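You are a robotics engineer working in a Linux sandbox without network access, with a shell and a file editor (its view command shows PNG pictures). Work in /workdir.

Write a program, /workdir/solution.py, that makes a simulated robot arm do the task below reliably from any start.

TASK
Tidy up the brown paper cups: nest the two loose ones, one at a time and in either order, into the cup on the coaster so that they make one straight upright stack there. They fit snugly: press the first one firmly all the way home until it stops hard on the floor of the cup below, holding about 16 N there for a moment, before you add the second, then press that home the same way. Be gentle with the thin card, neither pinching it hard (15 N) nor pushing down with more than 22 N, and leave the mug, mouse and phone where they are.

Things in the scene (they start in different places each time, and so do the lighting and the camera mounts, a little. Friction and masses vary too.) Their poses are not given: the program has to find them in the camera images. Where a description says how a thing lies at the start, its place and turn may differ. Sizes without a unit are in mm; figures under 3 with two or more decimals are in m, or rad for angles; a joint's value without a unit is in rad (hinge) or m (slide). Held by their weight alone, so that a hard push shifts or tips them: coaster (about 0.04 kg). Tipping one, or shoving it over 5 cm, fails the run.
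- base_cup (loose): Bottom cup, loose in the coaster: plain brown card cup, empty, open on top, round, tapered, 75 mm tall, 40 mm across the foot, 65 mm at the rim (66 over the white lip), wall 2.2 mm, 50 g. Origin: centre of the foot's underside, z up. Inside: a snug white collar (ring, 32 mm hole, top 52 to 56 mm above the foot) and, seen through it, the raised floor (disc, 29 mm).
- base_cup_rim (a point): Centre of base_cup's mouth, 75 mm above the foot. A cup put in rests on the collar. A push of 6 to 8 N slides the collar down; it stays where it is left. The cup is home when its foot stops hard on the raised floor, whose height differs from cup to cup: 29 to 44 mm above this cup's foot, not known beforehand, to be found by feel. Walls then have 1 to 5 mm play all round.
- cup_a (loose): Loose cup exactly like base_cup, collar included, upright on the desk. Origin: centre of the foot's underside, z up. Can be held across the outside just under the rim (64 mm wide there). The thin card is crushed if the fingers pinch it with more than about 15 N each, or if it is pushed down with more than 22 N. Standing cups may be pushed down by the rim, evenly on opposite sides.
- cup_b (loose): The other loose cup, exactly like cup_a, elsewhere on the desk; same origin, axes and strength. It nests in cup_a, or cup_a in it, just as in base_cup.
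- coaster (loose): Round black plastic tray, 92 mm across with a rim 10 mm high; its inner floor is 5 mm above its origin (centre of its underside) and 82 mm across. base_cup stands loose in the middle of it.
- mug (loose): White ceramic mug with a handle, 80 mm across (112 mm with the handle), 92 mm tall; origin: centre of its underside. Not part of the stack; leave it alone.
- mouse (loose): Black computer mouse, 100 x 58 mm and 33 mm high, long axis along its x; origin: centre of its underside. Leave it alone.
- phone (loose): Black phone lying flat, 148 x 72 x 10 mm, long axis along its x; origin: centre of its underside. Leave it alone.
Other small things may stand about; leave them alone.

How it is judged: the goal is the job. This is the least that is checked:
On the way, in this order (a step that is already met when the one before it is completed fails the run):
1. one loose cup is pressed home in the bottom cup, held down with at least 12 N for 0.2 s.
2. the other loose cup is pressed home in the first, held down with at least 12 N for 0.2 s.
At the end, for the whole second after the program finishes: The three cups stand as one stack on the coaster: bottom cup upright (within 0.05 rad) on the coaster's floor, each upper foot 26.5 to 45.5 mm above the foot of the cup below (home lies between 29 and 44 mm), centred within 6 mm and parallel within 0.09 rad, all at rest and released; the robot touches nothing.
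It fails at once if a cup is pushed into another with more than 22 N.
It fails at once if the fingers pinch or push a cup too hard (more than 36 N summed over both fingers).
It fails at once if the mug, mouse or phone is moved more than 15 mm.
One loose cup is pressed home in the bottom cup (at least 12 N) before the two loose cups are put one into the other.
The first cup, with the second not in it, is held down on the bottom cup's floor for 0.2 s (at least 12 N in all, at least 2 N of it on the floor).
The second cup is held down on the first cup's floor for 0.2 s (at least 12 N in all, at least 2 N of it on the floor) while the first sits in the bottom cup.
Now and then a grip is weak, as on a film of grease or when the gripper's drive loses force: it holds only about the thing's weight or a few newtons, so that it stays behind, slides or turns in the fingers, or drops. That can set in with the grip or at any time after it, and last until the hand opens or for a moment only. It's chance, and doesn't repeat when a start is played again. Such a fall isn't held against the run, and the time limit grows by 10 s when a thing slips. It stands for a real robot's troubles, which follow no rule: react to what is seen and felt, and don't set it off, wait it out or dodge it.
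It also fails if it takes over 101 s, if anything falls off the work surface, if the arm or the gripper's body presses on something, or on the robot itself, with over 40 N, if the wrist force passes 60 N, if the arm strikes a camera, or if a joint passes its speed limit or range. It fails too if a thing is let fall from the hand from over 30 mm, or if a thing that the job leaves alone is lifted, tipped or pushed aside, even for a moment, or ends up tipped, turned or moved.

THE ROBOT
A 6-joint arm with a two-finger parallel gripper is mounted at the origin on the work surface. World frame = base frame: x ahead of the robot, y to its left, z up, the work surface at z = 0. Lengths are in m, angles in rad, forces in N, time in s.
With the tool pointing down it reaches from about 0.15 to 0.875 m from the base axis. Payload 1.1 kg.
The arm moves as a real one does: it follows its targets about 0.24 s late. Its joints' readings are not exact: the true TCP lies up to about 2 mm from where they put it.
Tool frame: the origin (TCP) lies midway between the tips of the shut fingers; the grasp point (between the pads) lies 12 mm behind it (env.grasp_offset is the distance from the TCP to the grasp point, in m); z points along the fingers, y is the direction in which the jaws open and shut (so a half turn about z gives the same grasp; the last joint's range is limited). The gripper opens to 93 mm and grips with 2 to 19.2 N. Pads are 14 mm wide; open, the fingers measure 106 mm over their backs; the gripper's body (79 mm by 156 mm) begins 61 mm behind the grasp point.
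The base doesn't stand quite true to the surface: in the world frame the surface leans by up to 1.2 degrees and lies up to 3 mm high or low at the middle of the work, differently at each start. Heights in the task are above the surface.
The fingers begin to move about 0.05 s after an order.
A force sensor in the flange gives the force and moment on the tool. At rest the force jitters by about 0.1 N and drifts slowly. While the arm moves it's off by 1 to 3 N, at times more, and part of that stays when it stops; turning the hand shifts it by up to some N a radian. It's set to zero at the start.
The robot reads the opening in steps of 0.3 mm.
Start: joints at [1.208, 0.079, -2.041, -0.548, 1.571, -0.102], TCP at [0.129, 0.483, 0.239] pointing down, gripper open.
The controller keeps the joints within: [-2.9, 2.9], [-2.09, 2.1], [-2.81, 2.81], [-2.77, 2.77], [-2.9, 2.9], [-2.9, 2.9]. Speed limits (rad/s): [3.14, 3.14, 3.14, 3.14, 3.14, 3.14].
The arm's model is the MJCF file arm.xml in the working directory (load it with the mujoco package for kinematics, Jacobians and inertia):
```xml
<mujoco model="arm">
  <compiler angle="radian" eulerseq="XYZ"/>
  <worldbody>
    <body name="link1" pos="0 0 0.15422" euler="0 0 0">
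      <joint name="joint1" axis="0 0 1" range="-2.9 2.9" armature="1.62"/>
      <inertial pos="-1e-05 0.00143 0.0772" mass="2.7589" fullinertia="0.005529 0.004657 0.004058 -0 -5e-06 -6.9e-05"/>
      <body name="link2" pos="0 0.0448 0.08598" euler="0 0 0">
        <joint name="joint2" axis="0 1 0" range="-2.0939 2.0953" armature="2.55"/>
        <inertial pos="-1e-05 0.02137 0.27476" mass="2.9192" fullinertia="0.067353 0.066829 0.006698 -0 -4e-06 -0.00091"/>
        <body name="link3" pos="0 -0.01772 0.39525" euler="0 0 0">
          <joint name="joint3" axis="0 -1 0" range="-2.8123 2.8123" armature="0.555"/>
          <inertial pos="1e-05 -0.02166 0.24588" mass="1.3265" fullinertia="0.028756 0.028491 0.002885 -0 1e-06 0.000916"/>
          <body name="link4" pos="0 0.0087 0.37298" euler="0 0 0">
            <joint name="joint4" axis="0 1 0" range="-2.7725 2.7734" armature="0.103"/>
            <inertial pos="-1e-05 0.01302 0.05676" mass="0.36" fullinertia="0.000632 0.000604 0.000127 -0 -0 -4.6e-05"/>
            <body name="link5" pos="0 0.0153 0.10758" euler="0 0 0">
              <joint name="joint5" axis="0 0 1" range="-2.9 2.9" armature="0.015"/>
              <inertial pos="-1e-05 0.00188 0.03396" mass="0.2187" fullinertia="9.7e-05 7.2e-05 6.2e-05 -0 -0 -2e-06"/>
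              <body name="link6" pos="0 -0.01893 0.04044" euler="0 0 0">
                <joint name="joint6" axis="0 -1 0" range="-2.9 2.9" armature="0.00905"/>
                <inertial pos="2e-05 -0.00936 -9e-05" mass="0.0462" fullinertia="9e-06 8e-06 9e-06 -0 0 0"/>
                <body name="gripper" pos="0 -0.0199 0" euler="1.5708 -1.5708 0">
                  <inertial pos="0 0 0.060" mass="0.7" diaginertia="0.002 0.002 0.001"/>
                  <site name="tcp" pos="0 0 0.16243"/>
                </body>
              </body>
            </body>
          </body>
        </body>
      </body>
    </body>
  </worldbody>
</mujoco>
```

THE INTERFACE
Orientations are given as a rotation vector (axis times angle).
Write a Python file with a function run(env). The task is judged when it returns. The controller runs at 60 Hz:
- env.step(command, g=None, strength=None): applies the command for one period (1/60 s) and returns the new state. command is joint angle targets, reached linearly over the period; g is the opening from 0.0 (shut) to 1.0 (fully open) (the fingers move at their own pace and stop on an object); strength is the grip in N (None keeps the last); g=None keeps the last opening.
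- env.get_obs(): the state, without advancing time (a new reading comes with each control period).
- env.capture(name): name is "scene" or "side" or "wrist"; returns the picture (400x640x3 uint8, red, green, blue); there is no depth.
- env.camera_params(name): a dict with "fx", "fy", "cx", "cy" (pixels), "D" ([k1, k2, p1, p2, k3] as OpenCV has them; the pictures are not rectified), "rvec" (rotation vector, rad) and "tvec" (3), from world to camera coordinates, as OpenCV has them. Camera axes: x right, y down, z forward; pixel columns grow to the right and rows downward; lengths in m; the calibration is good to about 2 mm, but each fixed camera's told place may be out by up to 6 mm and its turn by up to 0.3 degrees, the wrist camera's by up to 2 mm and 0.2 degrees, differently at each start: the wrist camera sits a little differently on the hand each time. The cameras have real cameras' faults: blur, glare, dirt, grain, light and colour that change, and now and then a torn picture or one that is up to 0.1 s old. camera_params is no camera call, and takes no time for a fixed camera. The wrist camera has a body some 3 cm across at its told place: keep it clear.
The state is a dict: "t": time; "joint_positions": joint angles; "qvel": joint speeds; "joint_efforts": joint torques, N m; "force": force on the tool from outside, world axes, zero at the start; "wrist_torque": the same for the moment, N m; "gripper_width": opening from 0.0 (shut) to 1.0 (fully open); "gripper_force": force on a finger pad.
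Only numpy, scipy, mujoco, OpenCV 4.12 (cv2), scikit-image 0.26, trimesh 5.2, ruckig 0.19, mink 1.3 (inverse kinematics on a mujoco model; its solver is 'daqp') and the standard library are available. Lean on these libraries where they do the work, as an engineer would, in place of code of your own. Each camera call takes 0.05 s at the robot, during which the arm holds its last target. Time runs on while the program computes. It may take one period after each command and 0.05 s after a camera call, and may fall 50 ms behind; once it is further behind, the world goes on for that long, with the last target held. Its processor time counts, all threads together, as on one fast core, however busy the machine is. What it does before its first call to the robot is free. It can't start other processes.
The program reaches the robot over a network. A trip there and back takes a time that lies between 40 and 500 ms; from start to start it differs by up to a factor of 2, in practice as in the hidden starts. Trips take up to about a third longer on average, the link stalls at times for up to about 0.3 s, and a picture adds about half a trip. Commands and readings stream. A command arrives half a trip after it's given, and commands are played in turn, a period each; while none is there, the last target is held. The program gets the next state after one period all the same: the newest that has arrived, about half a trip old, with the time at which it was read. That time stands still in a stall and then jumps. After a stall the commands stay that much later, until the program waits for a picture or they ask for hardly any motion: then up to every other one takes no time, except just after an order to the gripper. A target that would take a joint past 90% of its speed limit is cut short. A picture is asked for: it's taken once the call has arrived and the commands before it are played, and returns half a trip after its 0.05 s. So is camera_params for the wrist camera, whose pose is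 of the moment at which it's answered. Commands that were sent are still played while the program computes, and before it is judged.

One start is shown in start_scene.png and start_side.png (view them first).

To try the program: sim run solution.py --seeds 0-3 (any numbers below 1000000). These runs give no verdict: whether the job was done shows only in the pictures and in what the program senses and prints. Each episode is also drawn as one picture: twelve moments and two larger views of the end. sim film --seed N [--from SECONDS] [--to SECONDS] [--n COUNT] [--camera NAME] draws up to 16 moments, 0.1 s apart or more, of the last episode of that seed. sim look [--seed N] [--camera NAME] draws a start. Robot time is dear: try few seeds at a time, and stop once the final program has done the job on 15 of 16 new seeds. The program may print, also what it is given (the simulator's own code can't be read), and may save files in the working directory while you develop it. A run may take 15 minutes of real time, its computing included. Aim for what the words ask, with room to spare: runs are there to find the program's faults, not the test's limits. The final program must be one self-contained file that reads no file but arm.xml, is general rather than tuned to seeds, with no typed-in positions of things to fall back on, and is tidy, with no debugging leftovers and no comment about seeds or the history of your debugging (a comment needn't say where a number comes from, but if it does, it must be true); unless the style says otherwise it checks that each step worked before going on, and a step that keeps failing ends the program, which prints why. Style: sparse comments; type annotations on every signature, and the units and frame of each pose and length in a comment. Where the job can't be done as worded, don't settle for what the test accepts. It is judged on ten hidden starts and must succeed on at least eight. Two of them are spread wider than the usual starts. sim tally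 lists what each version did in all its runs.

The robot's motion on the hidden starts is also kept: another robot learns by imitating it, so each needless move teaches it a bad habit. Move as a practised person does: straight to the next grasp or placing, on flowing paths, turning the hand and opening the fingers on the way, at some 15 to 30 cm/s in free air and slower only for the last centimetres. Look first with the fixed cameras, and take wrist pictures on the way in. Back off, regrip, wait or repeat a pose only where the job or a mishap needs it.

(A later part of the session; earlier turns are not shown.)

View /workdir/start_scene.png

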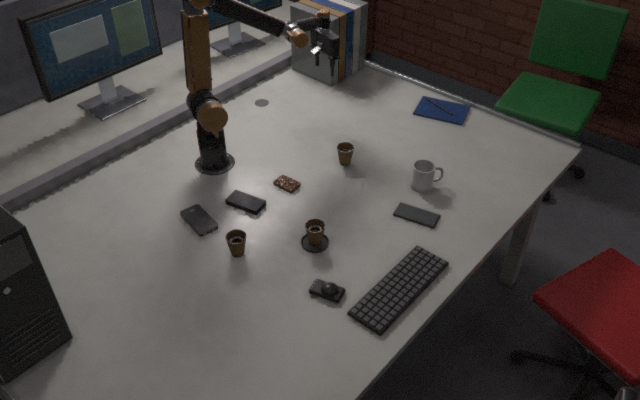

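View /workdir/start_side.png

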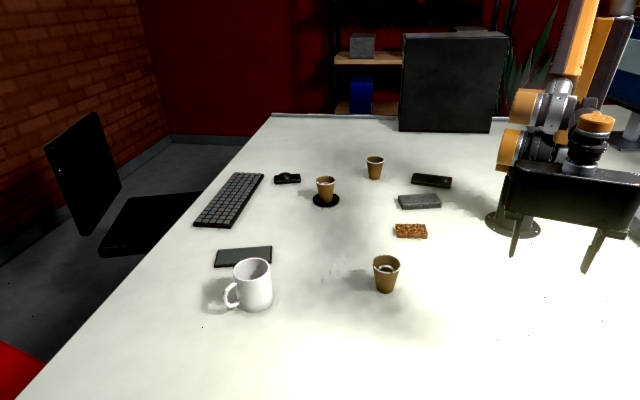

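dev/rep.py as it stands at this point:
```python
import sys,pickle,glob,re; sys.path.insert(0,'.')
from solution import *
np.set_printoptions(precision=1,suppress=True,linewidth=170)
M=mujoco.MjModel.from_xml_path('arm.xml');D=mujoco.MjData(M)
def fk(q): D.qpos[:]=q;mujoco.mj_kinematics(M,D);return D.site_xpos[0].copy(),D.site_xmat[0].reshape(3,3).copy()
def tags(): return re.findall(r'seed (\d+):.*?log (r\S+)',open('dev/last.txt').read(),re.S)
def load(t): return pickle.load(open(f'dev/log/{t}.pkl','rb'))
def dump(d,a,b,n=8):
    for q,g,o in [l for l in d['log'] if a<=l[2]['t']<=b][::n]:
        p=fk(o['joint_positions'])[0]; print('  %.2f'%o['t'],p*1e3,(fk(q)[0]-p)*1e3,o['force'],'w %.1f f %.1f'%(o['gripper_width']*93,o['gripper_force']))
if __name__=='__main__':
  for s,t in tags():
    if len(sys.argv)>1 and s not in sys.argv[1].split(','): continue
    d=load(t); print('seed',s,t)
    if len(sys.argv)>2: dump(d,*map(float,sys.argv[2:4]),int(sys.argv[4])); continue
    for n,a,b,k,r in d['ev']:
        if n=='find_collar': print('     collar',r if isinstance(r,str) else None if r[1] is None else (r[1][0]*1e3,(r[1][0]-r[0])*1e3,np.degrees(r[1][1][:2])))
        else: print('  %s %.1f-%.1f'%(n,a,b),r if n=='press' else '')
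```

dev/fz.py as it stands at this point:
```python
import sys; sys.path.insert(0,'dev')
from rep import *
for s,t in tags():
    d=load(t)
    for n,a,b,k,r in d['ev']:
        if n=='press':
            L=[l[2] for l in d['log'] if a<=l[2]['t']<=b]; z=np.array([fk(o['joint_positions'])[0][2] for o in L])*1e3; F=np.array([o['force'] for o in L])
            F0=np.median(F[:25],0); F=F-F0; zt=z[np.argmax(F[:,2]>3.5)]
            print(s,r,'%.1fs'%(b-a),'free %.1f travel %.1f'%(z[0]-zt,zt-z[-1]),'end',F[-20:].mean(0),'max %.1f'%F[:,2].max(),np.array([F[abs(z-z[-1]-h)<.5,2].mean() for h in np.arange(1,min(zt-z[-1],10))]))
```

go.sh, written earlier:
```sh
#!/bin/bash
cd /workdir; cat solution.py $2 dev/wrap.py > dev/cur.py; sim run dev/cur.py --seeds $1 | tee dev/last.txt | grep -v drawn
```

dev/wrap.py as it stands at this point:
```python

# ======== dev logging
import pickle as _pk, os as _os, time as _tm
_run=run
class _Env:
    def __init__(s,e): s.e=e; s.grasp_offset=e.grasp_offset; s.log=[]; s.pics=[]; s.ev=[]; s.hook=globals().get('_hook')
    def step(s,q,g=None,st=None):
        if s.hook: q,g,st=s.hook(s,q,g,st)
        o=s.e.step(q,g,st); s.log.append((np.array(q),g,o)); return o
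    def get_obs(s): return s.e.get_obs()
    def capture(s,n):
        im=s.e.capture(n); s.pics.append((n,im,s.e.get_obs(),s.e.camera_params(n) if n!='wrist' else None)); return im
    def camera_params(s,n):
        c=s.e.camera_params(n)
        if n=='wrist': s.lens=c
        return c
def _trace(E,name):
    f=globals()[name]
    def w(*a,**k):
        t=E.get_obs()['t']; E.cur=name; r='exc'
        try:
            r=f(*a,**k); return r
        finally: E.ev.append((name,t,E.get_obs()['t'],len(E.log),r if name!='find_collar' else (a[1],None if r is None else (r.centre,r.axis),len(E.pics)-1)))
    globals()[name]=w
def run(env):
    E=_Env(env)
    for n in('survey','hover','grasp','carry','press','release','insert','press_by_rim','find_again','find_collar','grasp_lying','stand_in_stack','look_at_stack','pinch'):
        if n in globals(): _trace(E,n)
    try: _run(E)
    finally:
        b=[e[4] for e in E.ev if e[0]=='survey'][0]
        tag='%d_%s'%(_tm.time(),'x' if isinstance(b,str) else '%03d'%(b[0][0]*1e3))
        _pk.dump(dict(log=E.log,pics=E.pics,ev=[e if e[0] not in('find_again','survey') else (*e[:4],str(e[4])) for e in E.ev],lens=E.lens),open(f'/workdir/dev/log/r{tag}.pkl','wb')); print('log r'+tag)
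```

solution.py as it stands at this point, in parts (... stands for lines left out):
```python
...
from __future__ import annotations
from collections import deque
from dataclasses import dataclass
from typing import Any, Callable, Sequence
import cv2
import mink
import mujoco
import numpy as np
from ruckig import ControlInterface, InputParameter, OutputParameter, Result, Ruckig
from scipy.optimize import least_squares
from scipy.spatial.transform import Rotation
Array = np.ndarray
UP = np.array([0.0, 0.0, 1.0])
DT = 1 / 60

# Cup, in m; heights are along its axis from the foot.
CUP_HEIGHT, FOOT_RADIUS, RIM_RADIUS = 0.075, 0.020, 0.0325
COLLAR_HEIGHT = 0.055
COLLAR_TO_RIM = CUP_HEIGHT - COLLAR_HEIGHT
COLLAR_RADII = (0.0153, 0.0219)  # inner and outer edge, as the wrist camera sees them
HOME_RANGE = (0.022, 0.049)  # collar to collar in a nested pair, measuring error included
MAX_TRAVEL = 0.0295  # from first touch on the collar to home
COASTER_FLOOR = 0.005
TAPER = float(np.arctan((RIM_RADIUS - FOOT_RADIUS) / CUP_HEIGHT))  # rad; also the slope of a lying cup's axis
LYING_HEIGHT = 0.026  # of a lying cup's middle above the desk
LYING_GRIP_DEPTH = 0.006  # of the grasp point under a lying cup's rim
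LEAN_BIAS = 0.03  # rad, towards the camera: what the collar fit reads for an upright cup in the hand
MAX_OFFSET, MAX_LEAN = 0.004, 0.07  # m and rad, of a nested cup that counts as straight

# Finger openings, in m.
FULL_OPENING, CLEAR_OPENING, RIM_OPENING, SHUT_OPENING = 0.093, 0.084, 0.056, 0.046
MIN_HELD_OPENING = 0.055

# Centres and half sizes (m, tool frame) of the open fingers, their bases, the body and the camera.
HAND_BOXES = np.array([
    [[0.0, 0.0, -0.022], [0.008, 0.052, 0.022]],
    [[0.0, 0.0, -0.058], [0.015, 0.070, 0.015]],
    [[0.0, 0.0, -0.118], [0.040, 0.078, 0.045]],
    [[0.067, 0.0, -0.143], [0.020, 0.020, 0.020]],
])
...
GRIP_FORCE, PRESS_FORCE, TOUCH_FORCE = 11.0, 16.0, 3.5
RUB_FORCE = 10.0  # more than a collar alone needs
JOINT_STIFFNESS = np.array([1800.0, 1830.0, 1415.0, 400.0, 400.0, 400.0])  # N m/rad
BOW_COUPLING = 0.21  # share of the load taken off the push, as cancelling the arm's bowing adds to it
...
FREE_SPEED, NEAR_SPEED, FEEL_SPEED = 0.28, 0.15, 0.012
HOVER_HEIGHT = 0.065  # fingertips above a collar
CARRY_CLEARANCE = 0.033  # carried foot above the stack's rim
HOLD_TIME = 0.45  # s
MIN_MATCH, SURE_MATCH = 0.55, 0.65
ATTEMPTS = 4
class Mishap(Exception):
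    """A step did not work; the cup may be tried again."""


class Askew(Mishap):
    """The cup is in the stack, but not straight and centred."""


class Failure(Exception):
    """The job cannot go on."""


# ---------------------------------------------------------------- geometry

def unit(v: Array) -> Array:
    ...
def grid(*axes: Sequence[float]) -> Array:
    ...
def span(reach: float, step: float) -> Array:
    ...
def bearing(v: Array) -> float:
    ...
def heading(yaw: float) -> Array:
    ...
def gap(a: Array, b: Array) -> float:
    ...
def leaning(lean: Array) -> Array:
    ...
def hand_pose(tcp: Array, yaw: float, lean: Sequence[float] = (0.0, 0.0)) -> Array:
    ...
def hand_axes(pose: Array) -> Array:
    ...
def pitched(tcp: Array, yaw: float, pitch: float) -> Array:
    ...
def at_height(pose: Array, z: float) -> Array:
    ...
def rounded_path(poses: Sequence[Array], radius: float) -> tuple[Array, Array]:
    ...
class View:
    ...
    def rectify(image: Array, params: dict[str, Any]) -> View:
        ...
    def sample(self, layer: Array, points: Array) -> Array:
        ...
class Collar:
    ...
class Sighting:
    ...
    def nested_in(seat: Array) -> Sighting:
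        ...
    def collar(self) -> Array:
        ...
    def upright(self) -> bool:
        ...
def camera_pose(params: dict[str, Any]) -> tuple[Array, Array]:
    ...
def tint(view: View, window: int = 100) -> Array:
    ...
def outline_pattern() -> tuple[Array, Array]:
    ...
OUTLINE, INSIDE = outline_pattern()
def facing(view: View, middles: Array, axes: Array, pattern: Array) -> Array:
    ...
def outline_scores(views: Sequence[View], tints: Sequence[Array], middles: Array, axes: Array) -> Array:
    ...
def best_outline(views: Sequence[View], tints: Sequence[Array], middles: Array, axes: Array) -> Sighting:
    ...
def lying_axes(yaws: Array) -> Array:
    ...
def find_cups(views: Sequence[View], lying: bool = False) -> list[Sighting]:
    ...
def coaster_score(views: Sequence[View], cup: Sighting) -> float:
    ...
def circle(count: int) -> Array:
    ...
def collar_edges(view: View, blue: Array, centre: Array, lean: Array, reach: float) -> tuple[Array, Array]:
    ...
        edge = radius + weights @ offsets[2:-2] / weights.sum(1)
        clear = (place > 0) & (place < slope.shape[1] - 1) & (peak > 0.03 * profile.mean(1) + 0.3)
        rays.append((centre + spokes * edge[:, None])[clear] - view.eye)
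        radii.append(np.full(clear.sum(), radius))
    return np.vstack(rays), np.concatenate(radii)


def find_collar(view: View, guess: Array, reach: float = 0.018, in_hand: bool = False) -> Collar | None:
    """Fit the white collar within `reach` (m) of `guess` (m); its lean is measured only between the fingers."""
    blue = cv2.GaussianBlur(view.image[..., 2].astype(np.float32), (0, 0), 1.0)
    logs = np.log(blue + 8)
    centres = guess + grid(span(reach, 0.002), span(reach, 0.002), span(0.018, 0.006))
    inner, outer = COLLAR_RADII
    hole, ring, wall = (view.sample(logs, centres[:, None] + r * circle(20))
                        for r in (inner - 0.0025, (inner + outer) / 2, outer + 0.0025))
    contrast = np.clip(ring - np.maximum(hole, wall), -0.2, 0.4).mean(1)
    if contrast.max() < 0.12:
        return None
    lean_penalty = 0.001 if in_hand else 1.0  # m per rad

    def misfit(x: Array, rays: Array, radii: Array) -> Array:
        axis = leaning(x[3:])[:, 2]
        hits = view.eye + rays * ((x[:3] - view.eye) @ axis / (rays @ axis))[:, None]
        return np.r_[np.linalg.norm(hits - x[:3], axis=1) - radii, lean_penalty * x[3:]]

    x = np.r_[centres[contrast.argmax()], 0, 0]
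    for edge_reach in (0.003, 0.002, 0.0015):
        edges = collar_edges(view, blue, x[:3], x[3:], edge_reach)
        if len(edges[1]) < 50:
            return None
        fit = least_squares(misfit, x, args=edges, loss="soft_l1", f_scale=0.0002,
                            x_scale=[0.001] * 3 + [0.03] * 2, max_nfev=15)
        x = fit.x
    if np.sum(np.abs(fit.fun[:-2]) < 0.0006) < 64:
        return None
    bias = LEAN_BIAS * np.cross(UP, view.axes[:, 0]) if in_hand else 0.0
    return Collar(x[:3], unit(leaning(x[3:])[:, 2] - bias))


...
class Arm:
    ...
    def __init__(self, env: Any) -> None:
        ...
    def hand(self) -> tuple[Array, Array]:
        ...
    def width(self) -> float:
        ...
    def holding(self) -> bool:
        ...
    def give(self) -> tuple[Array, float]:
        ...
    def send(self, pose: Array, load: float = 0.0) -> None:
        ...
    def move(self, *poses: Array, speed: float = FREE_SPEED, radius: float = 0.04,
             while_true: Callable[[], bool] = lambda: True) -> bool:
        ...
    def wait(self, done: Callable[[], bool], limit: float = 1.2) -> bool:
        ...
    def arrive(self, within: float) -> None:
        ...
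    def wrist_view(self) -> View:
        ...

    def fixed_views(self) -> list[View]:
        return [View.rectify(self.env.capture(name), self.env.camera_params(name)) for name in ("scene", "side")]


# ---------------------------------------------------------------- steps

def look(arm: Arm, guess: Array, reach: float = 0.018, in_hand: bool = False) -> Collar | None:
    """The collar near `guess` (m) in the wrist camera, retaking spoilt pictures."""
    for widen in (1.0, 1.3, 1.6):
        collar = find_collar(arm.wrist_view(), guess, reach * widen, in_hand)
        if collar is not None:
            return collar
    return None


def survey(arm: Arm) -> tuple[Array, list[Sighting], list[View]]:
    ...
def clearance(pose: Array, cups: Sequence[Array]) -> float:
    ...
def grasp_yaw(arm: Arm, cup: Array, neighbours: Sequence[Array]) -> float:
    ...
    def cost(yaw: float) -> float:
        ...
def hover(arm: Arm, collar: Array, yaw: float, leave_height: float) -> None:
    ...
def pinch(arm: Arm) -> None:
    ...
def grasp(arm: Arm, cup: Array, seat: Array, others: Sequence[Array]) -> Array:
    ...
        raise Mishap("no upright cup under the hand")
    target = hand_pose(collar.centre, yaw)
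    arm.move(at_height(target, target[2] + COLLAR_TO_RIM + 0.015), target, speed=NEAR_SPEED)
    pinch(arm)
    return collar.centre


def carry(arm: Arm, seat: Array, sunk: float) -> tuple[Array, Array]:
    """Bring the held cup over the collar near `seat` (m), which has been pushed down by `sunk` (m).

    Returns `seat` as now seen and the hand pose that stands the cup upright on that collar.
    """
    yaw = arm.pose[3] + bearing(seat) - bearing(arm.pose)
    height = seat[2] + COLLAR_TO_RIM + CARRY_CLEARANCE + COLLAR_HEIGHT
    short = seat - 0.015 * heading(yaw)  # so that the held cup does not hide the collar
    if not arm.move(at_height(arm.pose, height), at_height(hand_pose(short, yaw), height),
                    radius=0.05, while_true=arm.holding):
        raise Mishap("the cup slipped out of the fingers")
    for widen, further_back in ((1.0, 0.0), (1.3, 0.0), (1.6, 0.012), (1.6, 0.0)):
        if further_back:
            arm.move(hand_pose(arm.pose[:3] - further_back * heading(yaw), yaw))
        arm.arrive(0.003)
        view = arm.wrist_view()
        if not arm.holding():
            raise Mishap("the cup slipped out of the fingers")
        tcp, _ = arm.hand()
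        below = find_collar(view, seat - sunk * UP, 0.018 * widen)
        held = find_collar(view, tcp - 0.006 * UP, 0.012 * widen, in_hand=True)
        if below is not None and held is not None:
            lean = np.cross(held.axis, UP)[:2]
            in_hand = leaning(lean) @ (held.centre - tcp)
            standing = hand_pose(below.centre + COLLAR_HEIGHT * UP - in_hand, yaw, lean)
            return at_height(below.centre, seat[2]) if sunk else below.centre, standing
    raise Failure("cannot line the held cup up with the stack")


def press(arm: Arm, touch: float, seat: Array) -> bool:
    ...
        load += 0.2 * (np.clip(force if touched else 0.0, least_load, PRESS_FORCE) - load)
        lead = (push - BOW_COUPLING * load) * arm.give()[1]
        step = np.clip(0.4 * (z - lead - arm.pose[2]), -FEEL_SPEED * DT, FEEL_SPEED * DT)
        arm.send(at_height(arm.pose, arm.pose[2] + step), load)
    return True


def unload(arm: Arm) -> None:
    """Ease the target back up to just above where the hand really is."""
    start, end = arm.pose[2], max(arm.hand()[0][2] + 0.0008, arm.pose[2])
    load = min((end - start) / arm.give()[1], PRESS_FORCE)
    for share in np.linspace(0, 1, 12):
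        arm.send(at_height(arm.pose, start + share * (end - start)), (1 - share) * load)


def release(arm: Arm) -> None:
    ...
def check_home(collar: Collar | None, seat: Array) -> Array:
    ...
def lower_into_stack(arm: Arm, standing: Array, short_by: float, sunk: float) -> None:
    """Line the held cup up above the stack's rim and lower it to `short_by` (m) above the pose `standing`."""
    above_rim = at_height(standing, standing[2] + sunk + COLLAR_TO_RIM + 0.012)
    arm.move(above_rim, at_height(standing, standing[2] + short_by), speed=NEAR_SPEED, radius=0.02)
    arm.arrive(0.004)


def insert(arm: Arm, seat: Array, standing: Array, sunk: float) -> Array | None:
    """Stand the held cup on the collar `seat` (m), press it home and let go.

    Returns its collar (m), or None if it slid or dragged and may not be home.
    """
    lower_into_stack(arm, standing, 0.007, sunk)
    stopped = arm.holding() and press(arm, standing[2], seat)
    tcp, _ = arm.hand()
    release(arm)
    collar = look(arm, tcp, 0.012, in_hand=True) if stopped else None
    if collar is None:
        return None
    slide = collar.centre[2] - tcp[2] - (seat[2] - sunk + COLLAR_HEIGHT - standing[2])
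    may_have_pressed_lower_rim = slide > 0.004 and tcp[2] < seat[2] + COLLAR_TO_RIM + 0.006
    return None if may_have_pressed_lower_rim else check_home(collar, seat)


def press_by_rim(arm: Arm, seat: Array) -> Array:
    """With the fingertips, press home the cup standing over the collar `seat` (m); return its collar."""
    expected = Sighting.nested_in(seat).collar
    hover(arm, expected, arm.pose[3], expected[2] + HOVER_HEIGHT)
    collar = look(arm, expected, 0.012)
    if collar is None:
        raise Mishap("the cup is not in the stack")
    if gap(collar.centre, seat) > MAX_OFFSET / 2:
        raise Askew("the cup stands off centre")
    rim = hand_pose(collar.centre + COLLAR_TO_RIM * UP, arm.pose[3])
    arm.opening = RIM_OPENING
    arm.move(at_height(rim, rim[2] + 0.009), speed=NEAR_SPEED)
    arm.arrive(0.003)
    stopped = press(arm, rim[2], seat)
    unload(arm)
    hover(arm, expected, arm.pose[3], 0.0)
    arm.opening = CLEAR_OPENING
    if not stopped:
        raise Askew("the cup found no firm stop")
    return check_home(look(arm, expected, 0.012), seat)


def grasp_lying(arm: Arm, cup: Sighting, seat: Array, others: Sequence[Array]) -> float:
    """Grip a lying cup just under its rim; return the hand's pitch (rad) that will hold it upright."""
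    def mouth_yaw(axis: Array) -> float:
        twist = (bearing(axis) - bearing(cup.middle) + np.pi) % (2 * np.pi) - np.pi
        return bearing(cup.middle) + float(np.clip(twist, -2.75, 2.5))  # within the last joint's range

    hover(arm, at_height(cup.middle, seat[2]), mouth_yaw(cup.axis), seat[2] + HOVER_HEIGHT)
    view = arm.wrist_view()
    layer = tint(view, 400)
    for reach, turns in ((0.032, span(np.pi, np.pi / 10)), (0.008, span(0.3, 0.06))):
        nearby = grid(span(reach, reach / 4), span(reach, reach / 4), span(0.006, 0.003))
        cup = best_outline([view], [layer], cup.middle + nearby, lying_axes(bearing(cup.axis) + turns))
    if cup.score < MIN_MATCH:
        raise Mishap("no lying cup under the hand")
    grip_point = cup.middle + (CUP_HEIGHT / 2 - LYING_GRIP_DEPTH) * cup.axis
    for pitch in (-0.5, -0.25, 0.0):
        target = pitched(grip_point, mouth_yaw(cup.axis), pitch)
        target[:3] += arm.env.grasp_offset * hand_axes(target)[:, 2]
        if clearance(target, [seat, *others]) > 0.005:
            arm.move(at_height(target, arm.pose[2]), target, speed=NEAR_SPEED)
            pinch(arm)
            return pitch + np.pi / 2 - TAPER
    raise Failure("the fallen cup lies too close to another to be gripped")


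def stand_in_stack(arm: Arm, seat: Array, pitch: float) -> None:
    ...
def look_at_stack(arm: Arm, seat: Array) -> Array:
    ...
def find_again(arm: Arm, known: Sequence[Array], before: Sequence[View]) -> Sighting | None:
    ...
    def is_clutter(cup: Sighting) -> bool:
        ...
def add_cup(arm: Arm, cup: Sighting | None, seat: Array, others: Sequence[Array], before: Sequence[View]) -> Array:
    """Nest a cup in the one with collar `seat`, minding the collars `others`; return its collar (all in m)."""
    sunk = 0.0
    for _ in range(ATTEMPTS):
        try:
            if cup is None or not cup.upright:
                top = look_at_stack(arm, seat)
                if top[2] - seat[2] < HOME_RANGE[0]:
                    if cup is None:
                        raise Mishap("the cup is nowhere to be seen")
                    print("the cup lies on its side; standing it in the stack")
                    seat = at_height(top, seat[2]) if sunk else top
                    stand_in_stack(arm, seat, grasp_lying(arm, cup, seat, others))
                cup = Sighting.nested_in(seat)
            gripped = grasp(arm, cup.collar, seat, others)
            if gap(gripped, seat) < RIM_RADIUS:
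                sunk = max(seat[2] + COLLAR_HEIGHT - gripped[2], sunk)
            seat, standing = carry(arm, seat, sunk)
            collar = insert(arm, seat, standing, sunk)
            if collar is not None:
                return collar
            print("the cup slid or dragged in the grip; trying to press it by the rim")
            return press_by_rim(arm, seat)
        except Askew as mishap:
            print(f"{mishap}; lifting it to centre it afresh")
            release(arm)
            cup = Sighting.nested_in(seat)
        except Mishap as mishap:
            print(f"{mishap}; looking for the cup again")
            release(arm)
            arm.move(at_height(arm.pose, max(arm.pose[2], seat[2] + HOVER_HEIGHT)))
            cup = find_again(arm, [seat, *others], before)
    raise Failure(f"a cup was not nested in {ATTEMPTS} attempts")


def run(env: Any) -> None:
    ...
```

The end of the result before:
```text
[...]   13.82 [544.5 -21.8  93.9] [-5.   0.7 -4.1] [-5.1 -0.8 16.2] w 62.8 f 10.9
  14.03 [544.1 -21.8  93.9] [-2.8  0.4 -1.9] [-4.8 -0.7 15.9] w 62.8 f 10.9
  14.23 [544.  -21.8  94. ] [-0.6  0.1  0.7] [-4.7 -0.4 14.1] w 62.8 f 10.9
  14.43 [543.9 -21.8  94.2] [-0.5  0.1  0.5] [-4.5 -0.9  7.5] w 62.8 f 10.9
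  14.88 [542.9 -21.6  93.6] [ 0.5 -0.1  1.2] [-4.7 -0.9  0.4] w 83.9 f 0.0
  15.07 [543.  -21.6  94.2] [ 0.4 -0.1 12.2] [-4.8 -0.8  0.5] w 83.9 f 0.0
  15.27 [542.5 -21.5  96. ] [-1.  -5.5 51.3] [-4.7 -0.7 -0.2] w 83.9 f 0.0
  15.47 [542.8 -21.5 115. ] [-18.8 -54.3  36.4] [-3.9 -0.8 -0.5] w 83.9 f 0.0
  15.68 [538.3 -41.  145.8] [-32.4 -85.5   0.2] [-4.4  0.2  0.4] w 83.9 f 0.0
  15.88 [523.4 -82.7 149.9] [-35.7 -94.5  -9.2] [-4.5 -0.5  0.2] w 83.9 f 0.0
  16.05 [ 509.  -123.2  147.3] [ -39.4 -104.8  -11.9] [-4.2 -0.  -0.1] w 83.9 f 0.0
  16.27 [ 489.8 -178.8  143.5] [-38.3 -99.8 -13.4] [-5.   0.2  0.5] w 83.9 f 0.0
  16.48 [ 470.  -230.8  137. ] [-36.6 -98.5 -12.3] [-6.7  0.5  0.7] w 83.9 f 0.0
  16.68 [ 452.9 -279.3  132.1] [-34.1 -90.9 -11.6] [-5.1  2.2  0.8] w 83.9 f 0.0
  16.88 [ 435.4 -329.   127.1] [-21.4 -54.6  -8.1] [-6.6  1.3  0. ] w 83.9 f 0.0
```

```bash
cd /workdir; sim film --seed 303 --from 6 --to 24 --n 16 --camera wrist | tee dev/o; python - <<'E'
import cv2,numpy as np,re
a=cv2.imread('pics/part_5_303.png'); b=cv2.imread(re.search('/workdir.*png',open('dev/o').read())[0])
def fr(im,i): r,c=divmod(i,4); return cv2.resize(im[r*225+30:r*225+225,c*300+80:c*300+220],None,fx=2.7,fy=2.7,interpolation=cv2.INTER_CUBIC)
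cv2.imwrite('dev/w.png',np.vstack([np.hstack([fr(im,i) for i in(0,1,2,3,5)]) for im in(a,b)]))
E
```

View /workdir/dev/w.png

```text
picture: /workdir/pics/part_6_303.png
```

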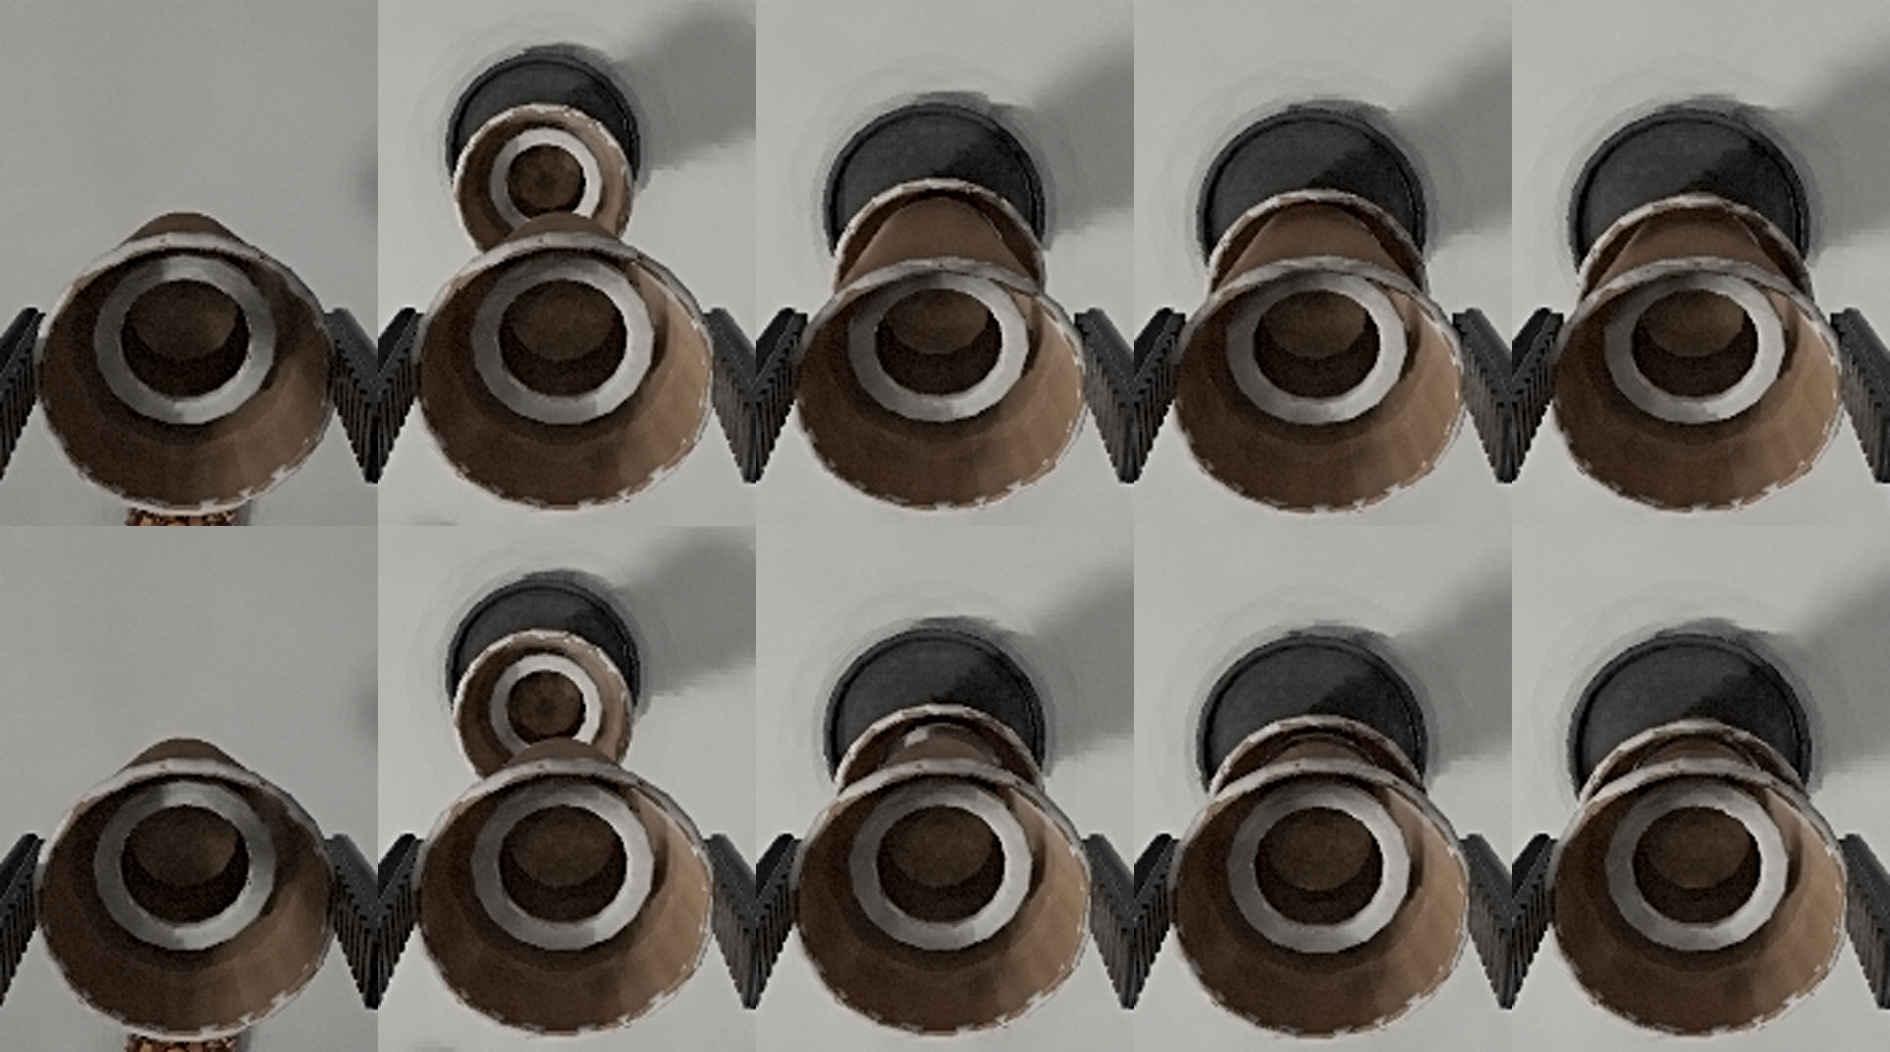

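```bash
cd /workdir; cp solution.py dev/v3.py; python - <<'E'
s=open('solution.py').read()
def cut(a,b,new):
    global s
    i=s.index(a); j=s.index(b,i); s=s[:i]+new+s[j:]
def rep(a,b):
    global s
    assert s.count(a)==1,a; s=s.replace(a,b)
rep("MAX_TRAVEL = 0.0295  # from first touch on the collar to home\n","")
rep("COASTER_FLOOR = 0.005\n","COASTER_FLOOR = 0.005\nSEARCH_REACH = 0.022  # how far from where the fixed cameras put it a collar is sought\n")
rep("reach: float = 0.018, in_hand: bool = False) -> Collar | None:\n    \"\"\"Fit","reach: float, in_hand: bool = False) -> Collar | None:\n    \"\"\"Fit")
rep("reach: float = 0.018, in_hand","reach: float = SEARCH_REACH, in_hand")
rep("0.018 * widen","SEARCH_REACH * widen")
rep("that counts as straight\n","that counts as straight\nMAX_FOOT_OFFSET = 0.002  # from the lower cup's axis, for a press that stays clear of the wall\n")
rep('''class Failure(''','''class Wedged(Mishap):
    """The cup below came up with the held one."""


class Failure(''')
rep('''def carry(''','''def upright_pose(arm: Arm, held: Collar, collar: Array) -> Array:
    """The hand pose that sets the held cup upright with its collar at `collar` (m)."""
    turn = np.cross(held.axis, UP)[:2]
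    return hand_pose(collar - leaning(turn) @ (held.centre - arm.hand()[0]), arm.pose[3], arm.pose[4:] + turn)


def carry(''')
rep("        arm.arrive(0.003)\n        view","        arm.arrive(0.002)\n        view")
cut("        tcp, _ = arm.hand()\n        below","def unload(",'''        below = find_collar(view, seat - sunk * UP, SEARCH_REACH * widen)
        held = find_collar(view, arm.hand()[0] - 0.006 * UP, 0.012 * widen, in_hand=True)
        if below is not None and held is not None:
            standing = upright_pose(arm, held, below.centre + COLLAR_HEIGHT * UP)
            return at_height(below.centre, seat[2]) if sunk else below.centre, standing
    if sunk and held is not None:
        raise Wedged("the cups are wedged together")
    raise Failure("cannot line the held cup up with the stack")


def push_step(arm: Arm, push: float, load: float) -> None:
    """One period of pushing down with `push` (N) while `load` (N) is felt.

    The target only ever leads the measured height by what the arm yields under
    that force, so late readings slow the push but cannot make it harder.
    """
    target = arm.hand()[0][2] - (push - BOW_COUPLING * load) * arm.give()[1]
    step = np.clip(0.4 * (target - arm.pose[2]), -FEEL_SPEED * DT, FEEL_SPEED * DT)
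    arm.send(at_height(arm.pose, arm.pose[2] + step), load)


def touch_down(arm: Arm, height: float, zero: float) -> float | None:
    """Creep down to a contact expected near the TCP `height` (m); None if there is none.

    Takes the force sensor's vertical reading (N) in free air and returns a fresher one.
    """
    readings, free_readings = deque([zero] * 4, maxlen=4), deque([zero], maxlen=25)
    deadline = arm.state["t"] + 6.0
    while arm.hand()[0][2] > height - 0.008 and arm.state["t"] < deadline:
        readings.append(arm.state["force"][2])
        if np.mean(readings) - np.median(free_readings) > TOUCH_FORCE:
            return float(np.median(free_readings))
        if arm.hand()[0][2] > height + 0.003 and abs(readings[-1] - zero) < 2.5:
            free_readings.append(readings[-1])
        push_step(arm, PRESS_FORCE, 0.0)
    return None


def press(arm: Arm, zero: float, seat: Array) -> bool:
    """From first contact, push down to a hard stop and hold PRESS_FORCE there.

    `zero` (N) is the sensor's reading in free air, `seat` (m) the lower cup's collar.
    Returns False if there is no hard stop: the cup slides in the fingers or drags on a wall.
    """
    above_lower_rim = seat[2] + COLLAR_TO_RIM + 0.003 + RIM_RADIUS * np.linalg.norm(arm.pose[4:])
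    readings = deque([arm.state["force"][2]], maxlen=5)
    push, load, held_for = PRESS_FORCE + 0.5, 0.0, 0.0
    z, now = arm.hand()[0][2], arm.state["t"]
    rest_z, rest_time, loaded_z, easy_z = z, now, z, z
    while held_for < HOLD_TIME:
        elapsed, now, z = min(arm.state["t"] - now, 3 * DT), arm.state["t"], arm.hand()[0][2]
        if elapsed > 0:
            readings.append(arm.state["force"][2])
        force = np.mean(readings) - zero
        if force > TOUCH_FORCE:
            loaded_z = z
        if force < RUB_FORCE:
            easy_z = z
        if z < rest_z - 0.0003:
            rest_z, rest_time = z, now
        at_rest = now - rest_time
        slipping, dragging = z < loaded_z - 0.005, z < easy_z - 0.002
        if z < above_lower_rim or slipping or dragging or at_rest > 5.0:
            return False
        if at_rest > 0.8:
            push = np.clip(push + elapsed * (PRESS_FORCE - force), PRESS_FORCE - 3, PRESS_FORCE + 6)
        held_for = held_for + elapsed if abs(force - PRESS_FORCE) < 1.5 and at_rest > 0.3 else 0.0
        load += 0.2 * (np.clip(force, load if at_rest > 0.2 else 0.0, PRESS_FORCE) - load)
        push_step(arm, push, load)
    return True


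''')
cut("def insert(","def grasp_lying",'''def set_on_collar(arm: Arm, seat: Array, standing: Array, sunk: float) -> tuple[float, float] | None:
    """Stand the held cup on the collar `seat` (m), again if it has turned in the fingers on the way down.

    Returns the sensor's zero (N) and the held collar's height over the TCP (m); None if the grip gave way.
    """
    zero = arm.state["force"][2]
    for _ in range(3):
        lower_into_stack(arm, standing, 0.006, sunk)
        zero = touch_down(arm, standing[2], zero) if arm.holding() else None
        held = None if zero is None else look(arm, arm.hand()[0] - 0.003 * UP, 0.012, in_hand=True)
        if held is None or not arm.holding():
            return None
        foot = held.centre - COLLAR_HEIGHT * held.axis
        if gap(foot, seat) < MAX_FOOT_OFFSET and np.linalg.norm(held.axis[:2]) < MAX_LEAN:
            return zero, held.centre[2] - arm.hand()[0][2]
        print("the cup has shifted in the fingers; setting it down afresh")
        standing = upright_pose(arm, held, at_height(seat, held.centre[2]))
        unload(arm)
    raise Askew("the cup will not stand centred")


def insert(arm: Arm, seat: Array, standing: Array, sunk: float) -> Array | None:
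    """Stand the held cup on the collar `seat` (m), press it home and let go.

    Returns its collar (m), or None if it slid or dragged and may not be home.
    """
    contact = set_on_collar(arm, seat, standing, sunk)
    stopped = contact is not None and press(arm, contact[0], seat)
    tcp, _ = arm.hand()
    release(arm)
    collar = look(arm, tcp, 0.012, in_hand=True) if stopped else None
    if collar is None:
        return None
    slide = collar.centre[2] - tcp[2] - contact[1]
    may_have_pressed_lower_rim = slide > 0.004 and tcp[2] < seat[2] + COLLAR_TO_RIM + 0.006
    return None if may_have_pressed_lower_rim else check_home(collar, seat)


def press_by_rim(arm: Arm, seat: Array, max_offset: float) -> Array:
    """Press home, with the fingertips, a cup within `max_offset` of the collar `seat`; return its collar (m)."""
    expected = Sighting.nested_in(seat).collar
    hover(arm, expected, arm.pose[3], expected[2] + HOVER_HEIGHT)
    collar = look(arm, expected, 0.012)
    if collar is None:
        raise Mishap("the cup is not in the stack")
    if gap(collar.centre, seat) > max_offset:
        raise Askew("the cup stands off centre")
    rim = hand_pose(collar.centre + COLLAR_TO_RIM * UP, arm.pose[3])
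    zero = arm.state["force"][2]
    arm.opening = RIM_OPENING
    arm.move(at_height(rim, rim[2] + 0.008), speed=NEAR_SPEED)
    arm.arrive(0.003)
    zero = touch_down(arm, rim[2], zero)
    stopped = zero is not None and press(arm, zero, seat)
    unload(arm)
    hover(arm, expected, arm.pose[3], 0.0)
    arm.opening = CLEAR_OPENING
    if not stopped:
        raise Askew("the cup found no firm stop")
    return check_home(look(arm, expected, 0.012), seat)


''')
rep('''            return press_by_rim(arm, seat)
''','''            return press_by_rim(arm, seat, MAX_FOOT_OFFSET)
        except Wedged as mishap:
            print(f"{mishap}; putting them back to press by the rim")
            lower_into_stack(arm, hand_pose(gripped, arm.pose[3]), 0.001, 0.0)
            release(arm)
            return press_by_rim(arm, seat, FOOT_RADIUS)
''')
open('solution.py','w').write(s)
E
awk 'length>120' solution.py
sed -i "s/'look_at_stack','pinch')/'look_at_stack','pinch','touch_down')/" dev/wrap.py
cat > dev/fz.py <<'E'
import sys; sys.path.insert(0,'dev')
from rep import *
for s,t in tags():
    d=load(t); seat=None; last=None
    for n,a,b,k,r in d['ev']:
        if n=='find_collar' and r[1] is not None: prev,last=last,r[1]
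        if n=='carry' and not isinstance(r,str): seat=r[0]
        if n=='touch_down': zero=r; td=b-a
        if n=='press':
            L=[l[2] for l in d['log'] if a<=l[2]['t']<=b]; z=np.array([fk(o['joint_positions'])[0][2] for o in L])*1e3; F=np.array([o['force'][2] for o in L])-zero
            foot=last[0]-.055*last[1]
            print(s,r,'td %.1f press %.1fs'%(td,b-a),'foot',(foot-seat)[:2]*1e3,'lean',np.degrees(last[1][:2]),'travel %.1f end %.1f max %.1f'%(z[0]-z[-1],F[-20:].mean(),F.max()),np.array([F[abs(z-z[-1]-h)<.5].mean() for h in np.arange(1,min(z[0]-z[-1],7))]))
E
cat > dev/h_turn.py <<'E'

_carry=carry; _n=[0]
def carry(arm,seat,sunk):
    s,st=_carry(arm,seat,sunk); _n[0]+=1
    if _n[0]==1: st=st+np.r_[0,0,-.004,0,0,-.09]
    if _n[0]==2: st=st+np.r_[0,0,0,0,.07,0]
    return s,st
E
dev/go.sh 303 dev/h_turn.py; python dev/fz.py 2>/dev/null;  dev/go.sh 400-403; python dev/fz.py 2>/dev/null
```

```text
seed 303: ran (36.82 s, 0.11 s of it while the program computed)
  peaks (forces smoothed over 0.04 s; joint_speed as a share of its limit): {'wrist_N': 15.86, 'joint_speed': 0.25}
  printed:
    the cup has shifted in the fingers; setting it down afresh
    the cup has shifted in the fingers; setting it down afresh
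    both cups are pressed home
    log r1799218210_540
1 run
303 True td 1.2 press 4.3s foot [ 1.6 -0.5] lean [0.3 0.1] travel 14.7 end 14.6 max 15.4 [6.5 6.5 6.6 6.5 6.5 6.7]
303 True td 1.1 press 3.8s foot [ 1.1 -0.4] lean [0.4 0. ] travel 14.0 end 15.4 max 16.4 [6.4 6.  6.3 6.3 6.2 6.2]
seed 400: ran (33.02 s, 0.1 s of it while the program computed)
  peaks (forces smoothed over 0.04 s; joint_speed as a share of its limit): {'wrist_N': 17.32, 'joint_speed': 0.26}
  printed:
    both cups are pressed home
    log r1799218273_570
seed 401: ran (27.76 s, 0.07 s of it while the program computed)
  peaks (forces smoothed over 0.04 s; joint_speed as a share of its limit): {'wrist_N': 16.7, 'joint_speed': 0.41}
  printed:
    both cups are pressed home
    log r1799218262_597
seed 402: ran (31.32 s, 0.12 s of it while the program computed)
  peaks (forces smoothed over 0.04 s; joint_speed as a share of its limit): {'wrist_N': 16.49, 'joint_speed': 0.22}
  printed:
    both cups are pressed home
    log r1799218269_412
seed 403: ran (32.41 s, 0.12 s of it while the program computed)
  peaks (forces smoothed over 0.04 s; joint_speed as a share of its limit): {'wrist_N': 16.49, 'joint_speed': 0.21}
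  printed:
    both cups are pressed home
    log r1799218276_492
4 run
400 True td 1.2 press 4.3s foot [ 1.4 -0.1] lean [0.1 0. ] travel 20.4 end 16.6 max 18.0 [6.5 6.4 6.4 6.4 6.3 6.3]
400 True td 1.1 press 4.2s foot [1.  0.1] lean [ 0.2 -0.4] travel 21.1 end 16.6 max 17.2 [6.3 6.3 6.1 6.5 6.5 6.3]
401 True td 1.3 press 2.4s foot [ 0.2 -0.1] lean [ 1.1 -0. ] travel 9.5 end 16.3 max 17.1 [6.3 6.3 6.3 6.3 6.4 6.2]
401 True td 1.1 press 3.1s foot [ 0.8 -0.4] lean [0.3 0.6] travel 13.2 end 15.9 max 16.9 [6.5 6.5 6.5 6.6 6.6 6.2]
402 True td 1.1 press 3.8s foot [1.2 0.1] lean [0.2 0.1] travel 12.8 end 16.4 max 17.1 [7.  6.4 6.4 6.6 6.6 6.5]
402 True td 0.9 press 4.1s foot [ 0.7 -0.1] lean [0.6 0.2] travel 14.7 end 15.5 max 16.8 [6.6 6.6 6.8 6.5 6.3 6.4]
403 True td 1.2 press 4.8s foot [ 0.3 -0. ] lean [1.  0.4] travel 19.9 end 15.6 max 17.1 [6.6 6.3 6.4 6.6 6.4 6.3]
403 True td 1.3 press 4.9s foot [-0.1 -0.3] lean [1.3 0.4] travel 17.3 end 15.5 max 17.1 [6.4 6.4 6.5 6.5 6.4 6.5]
```

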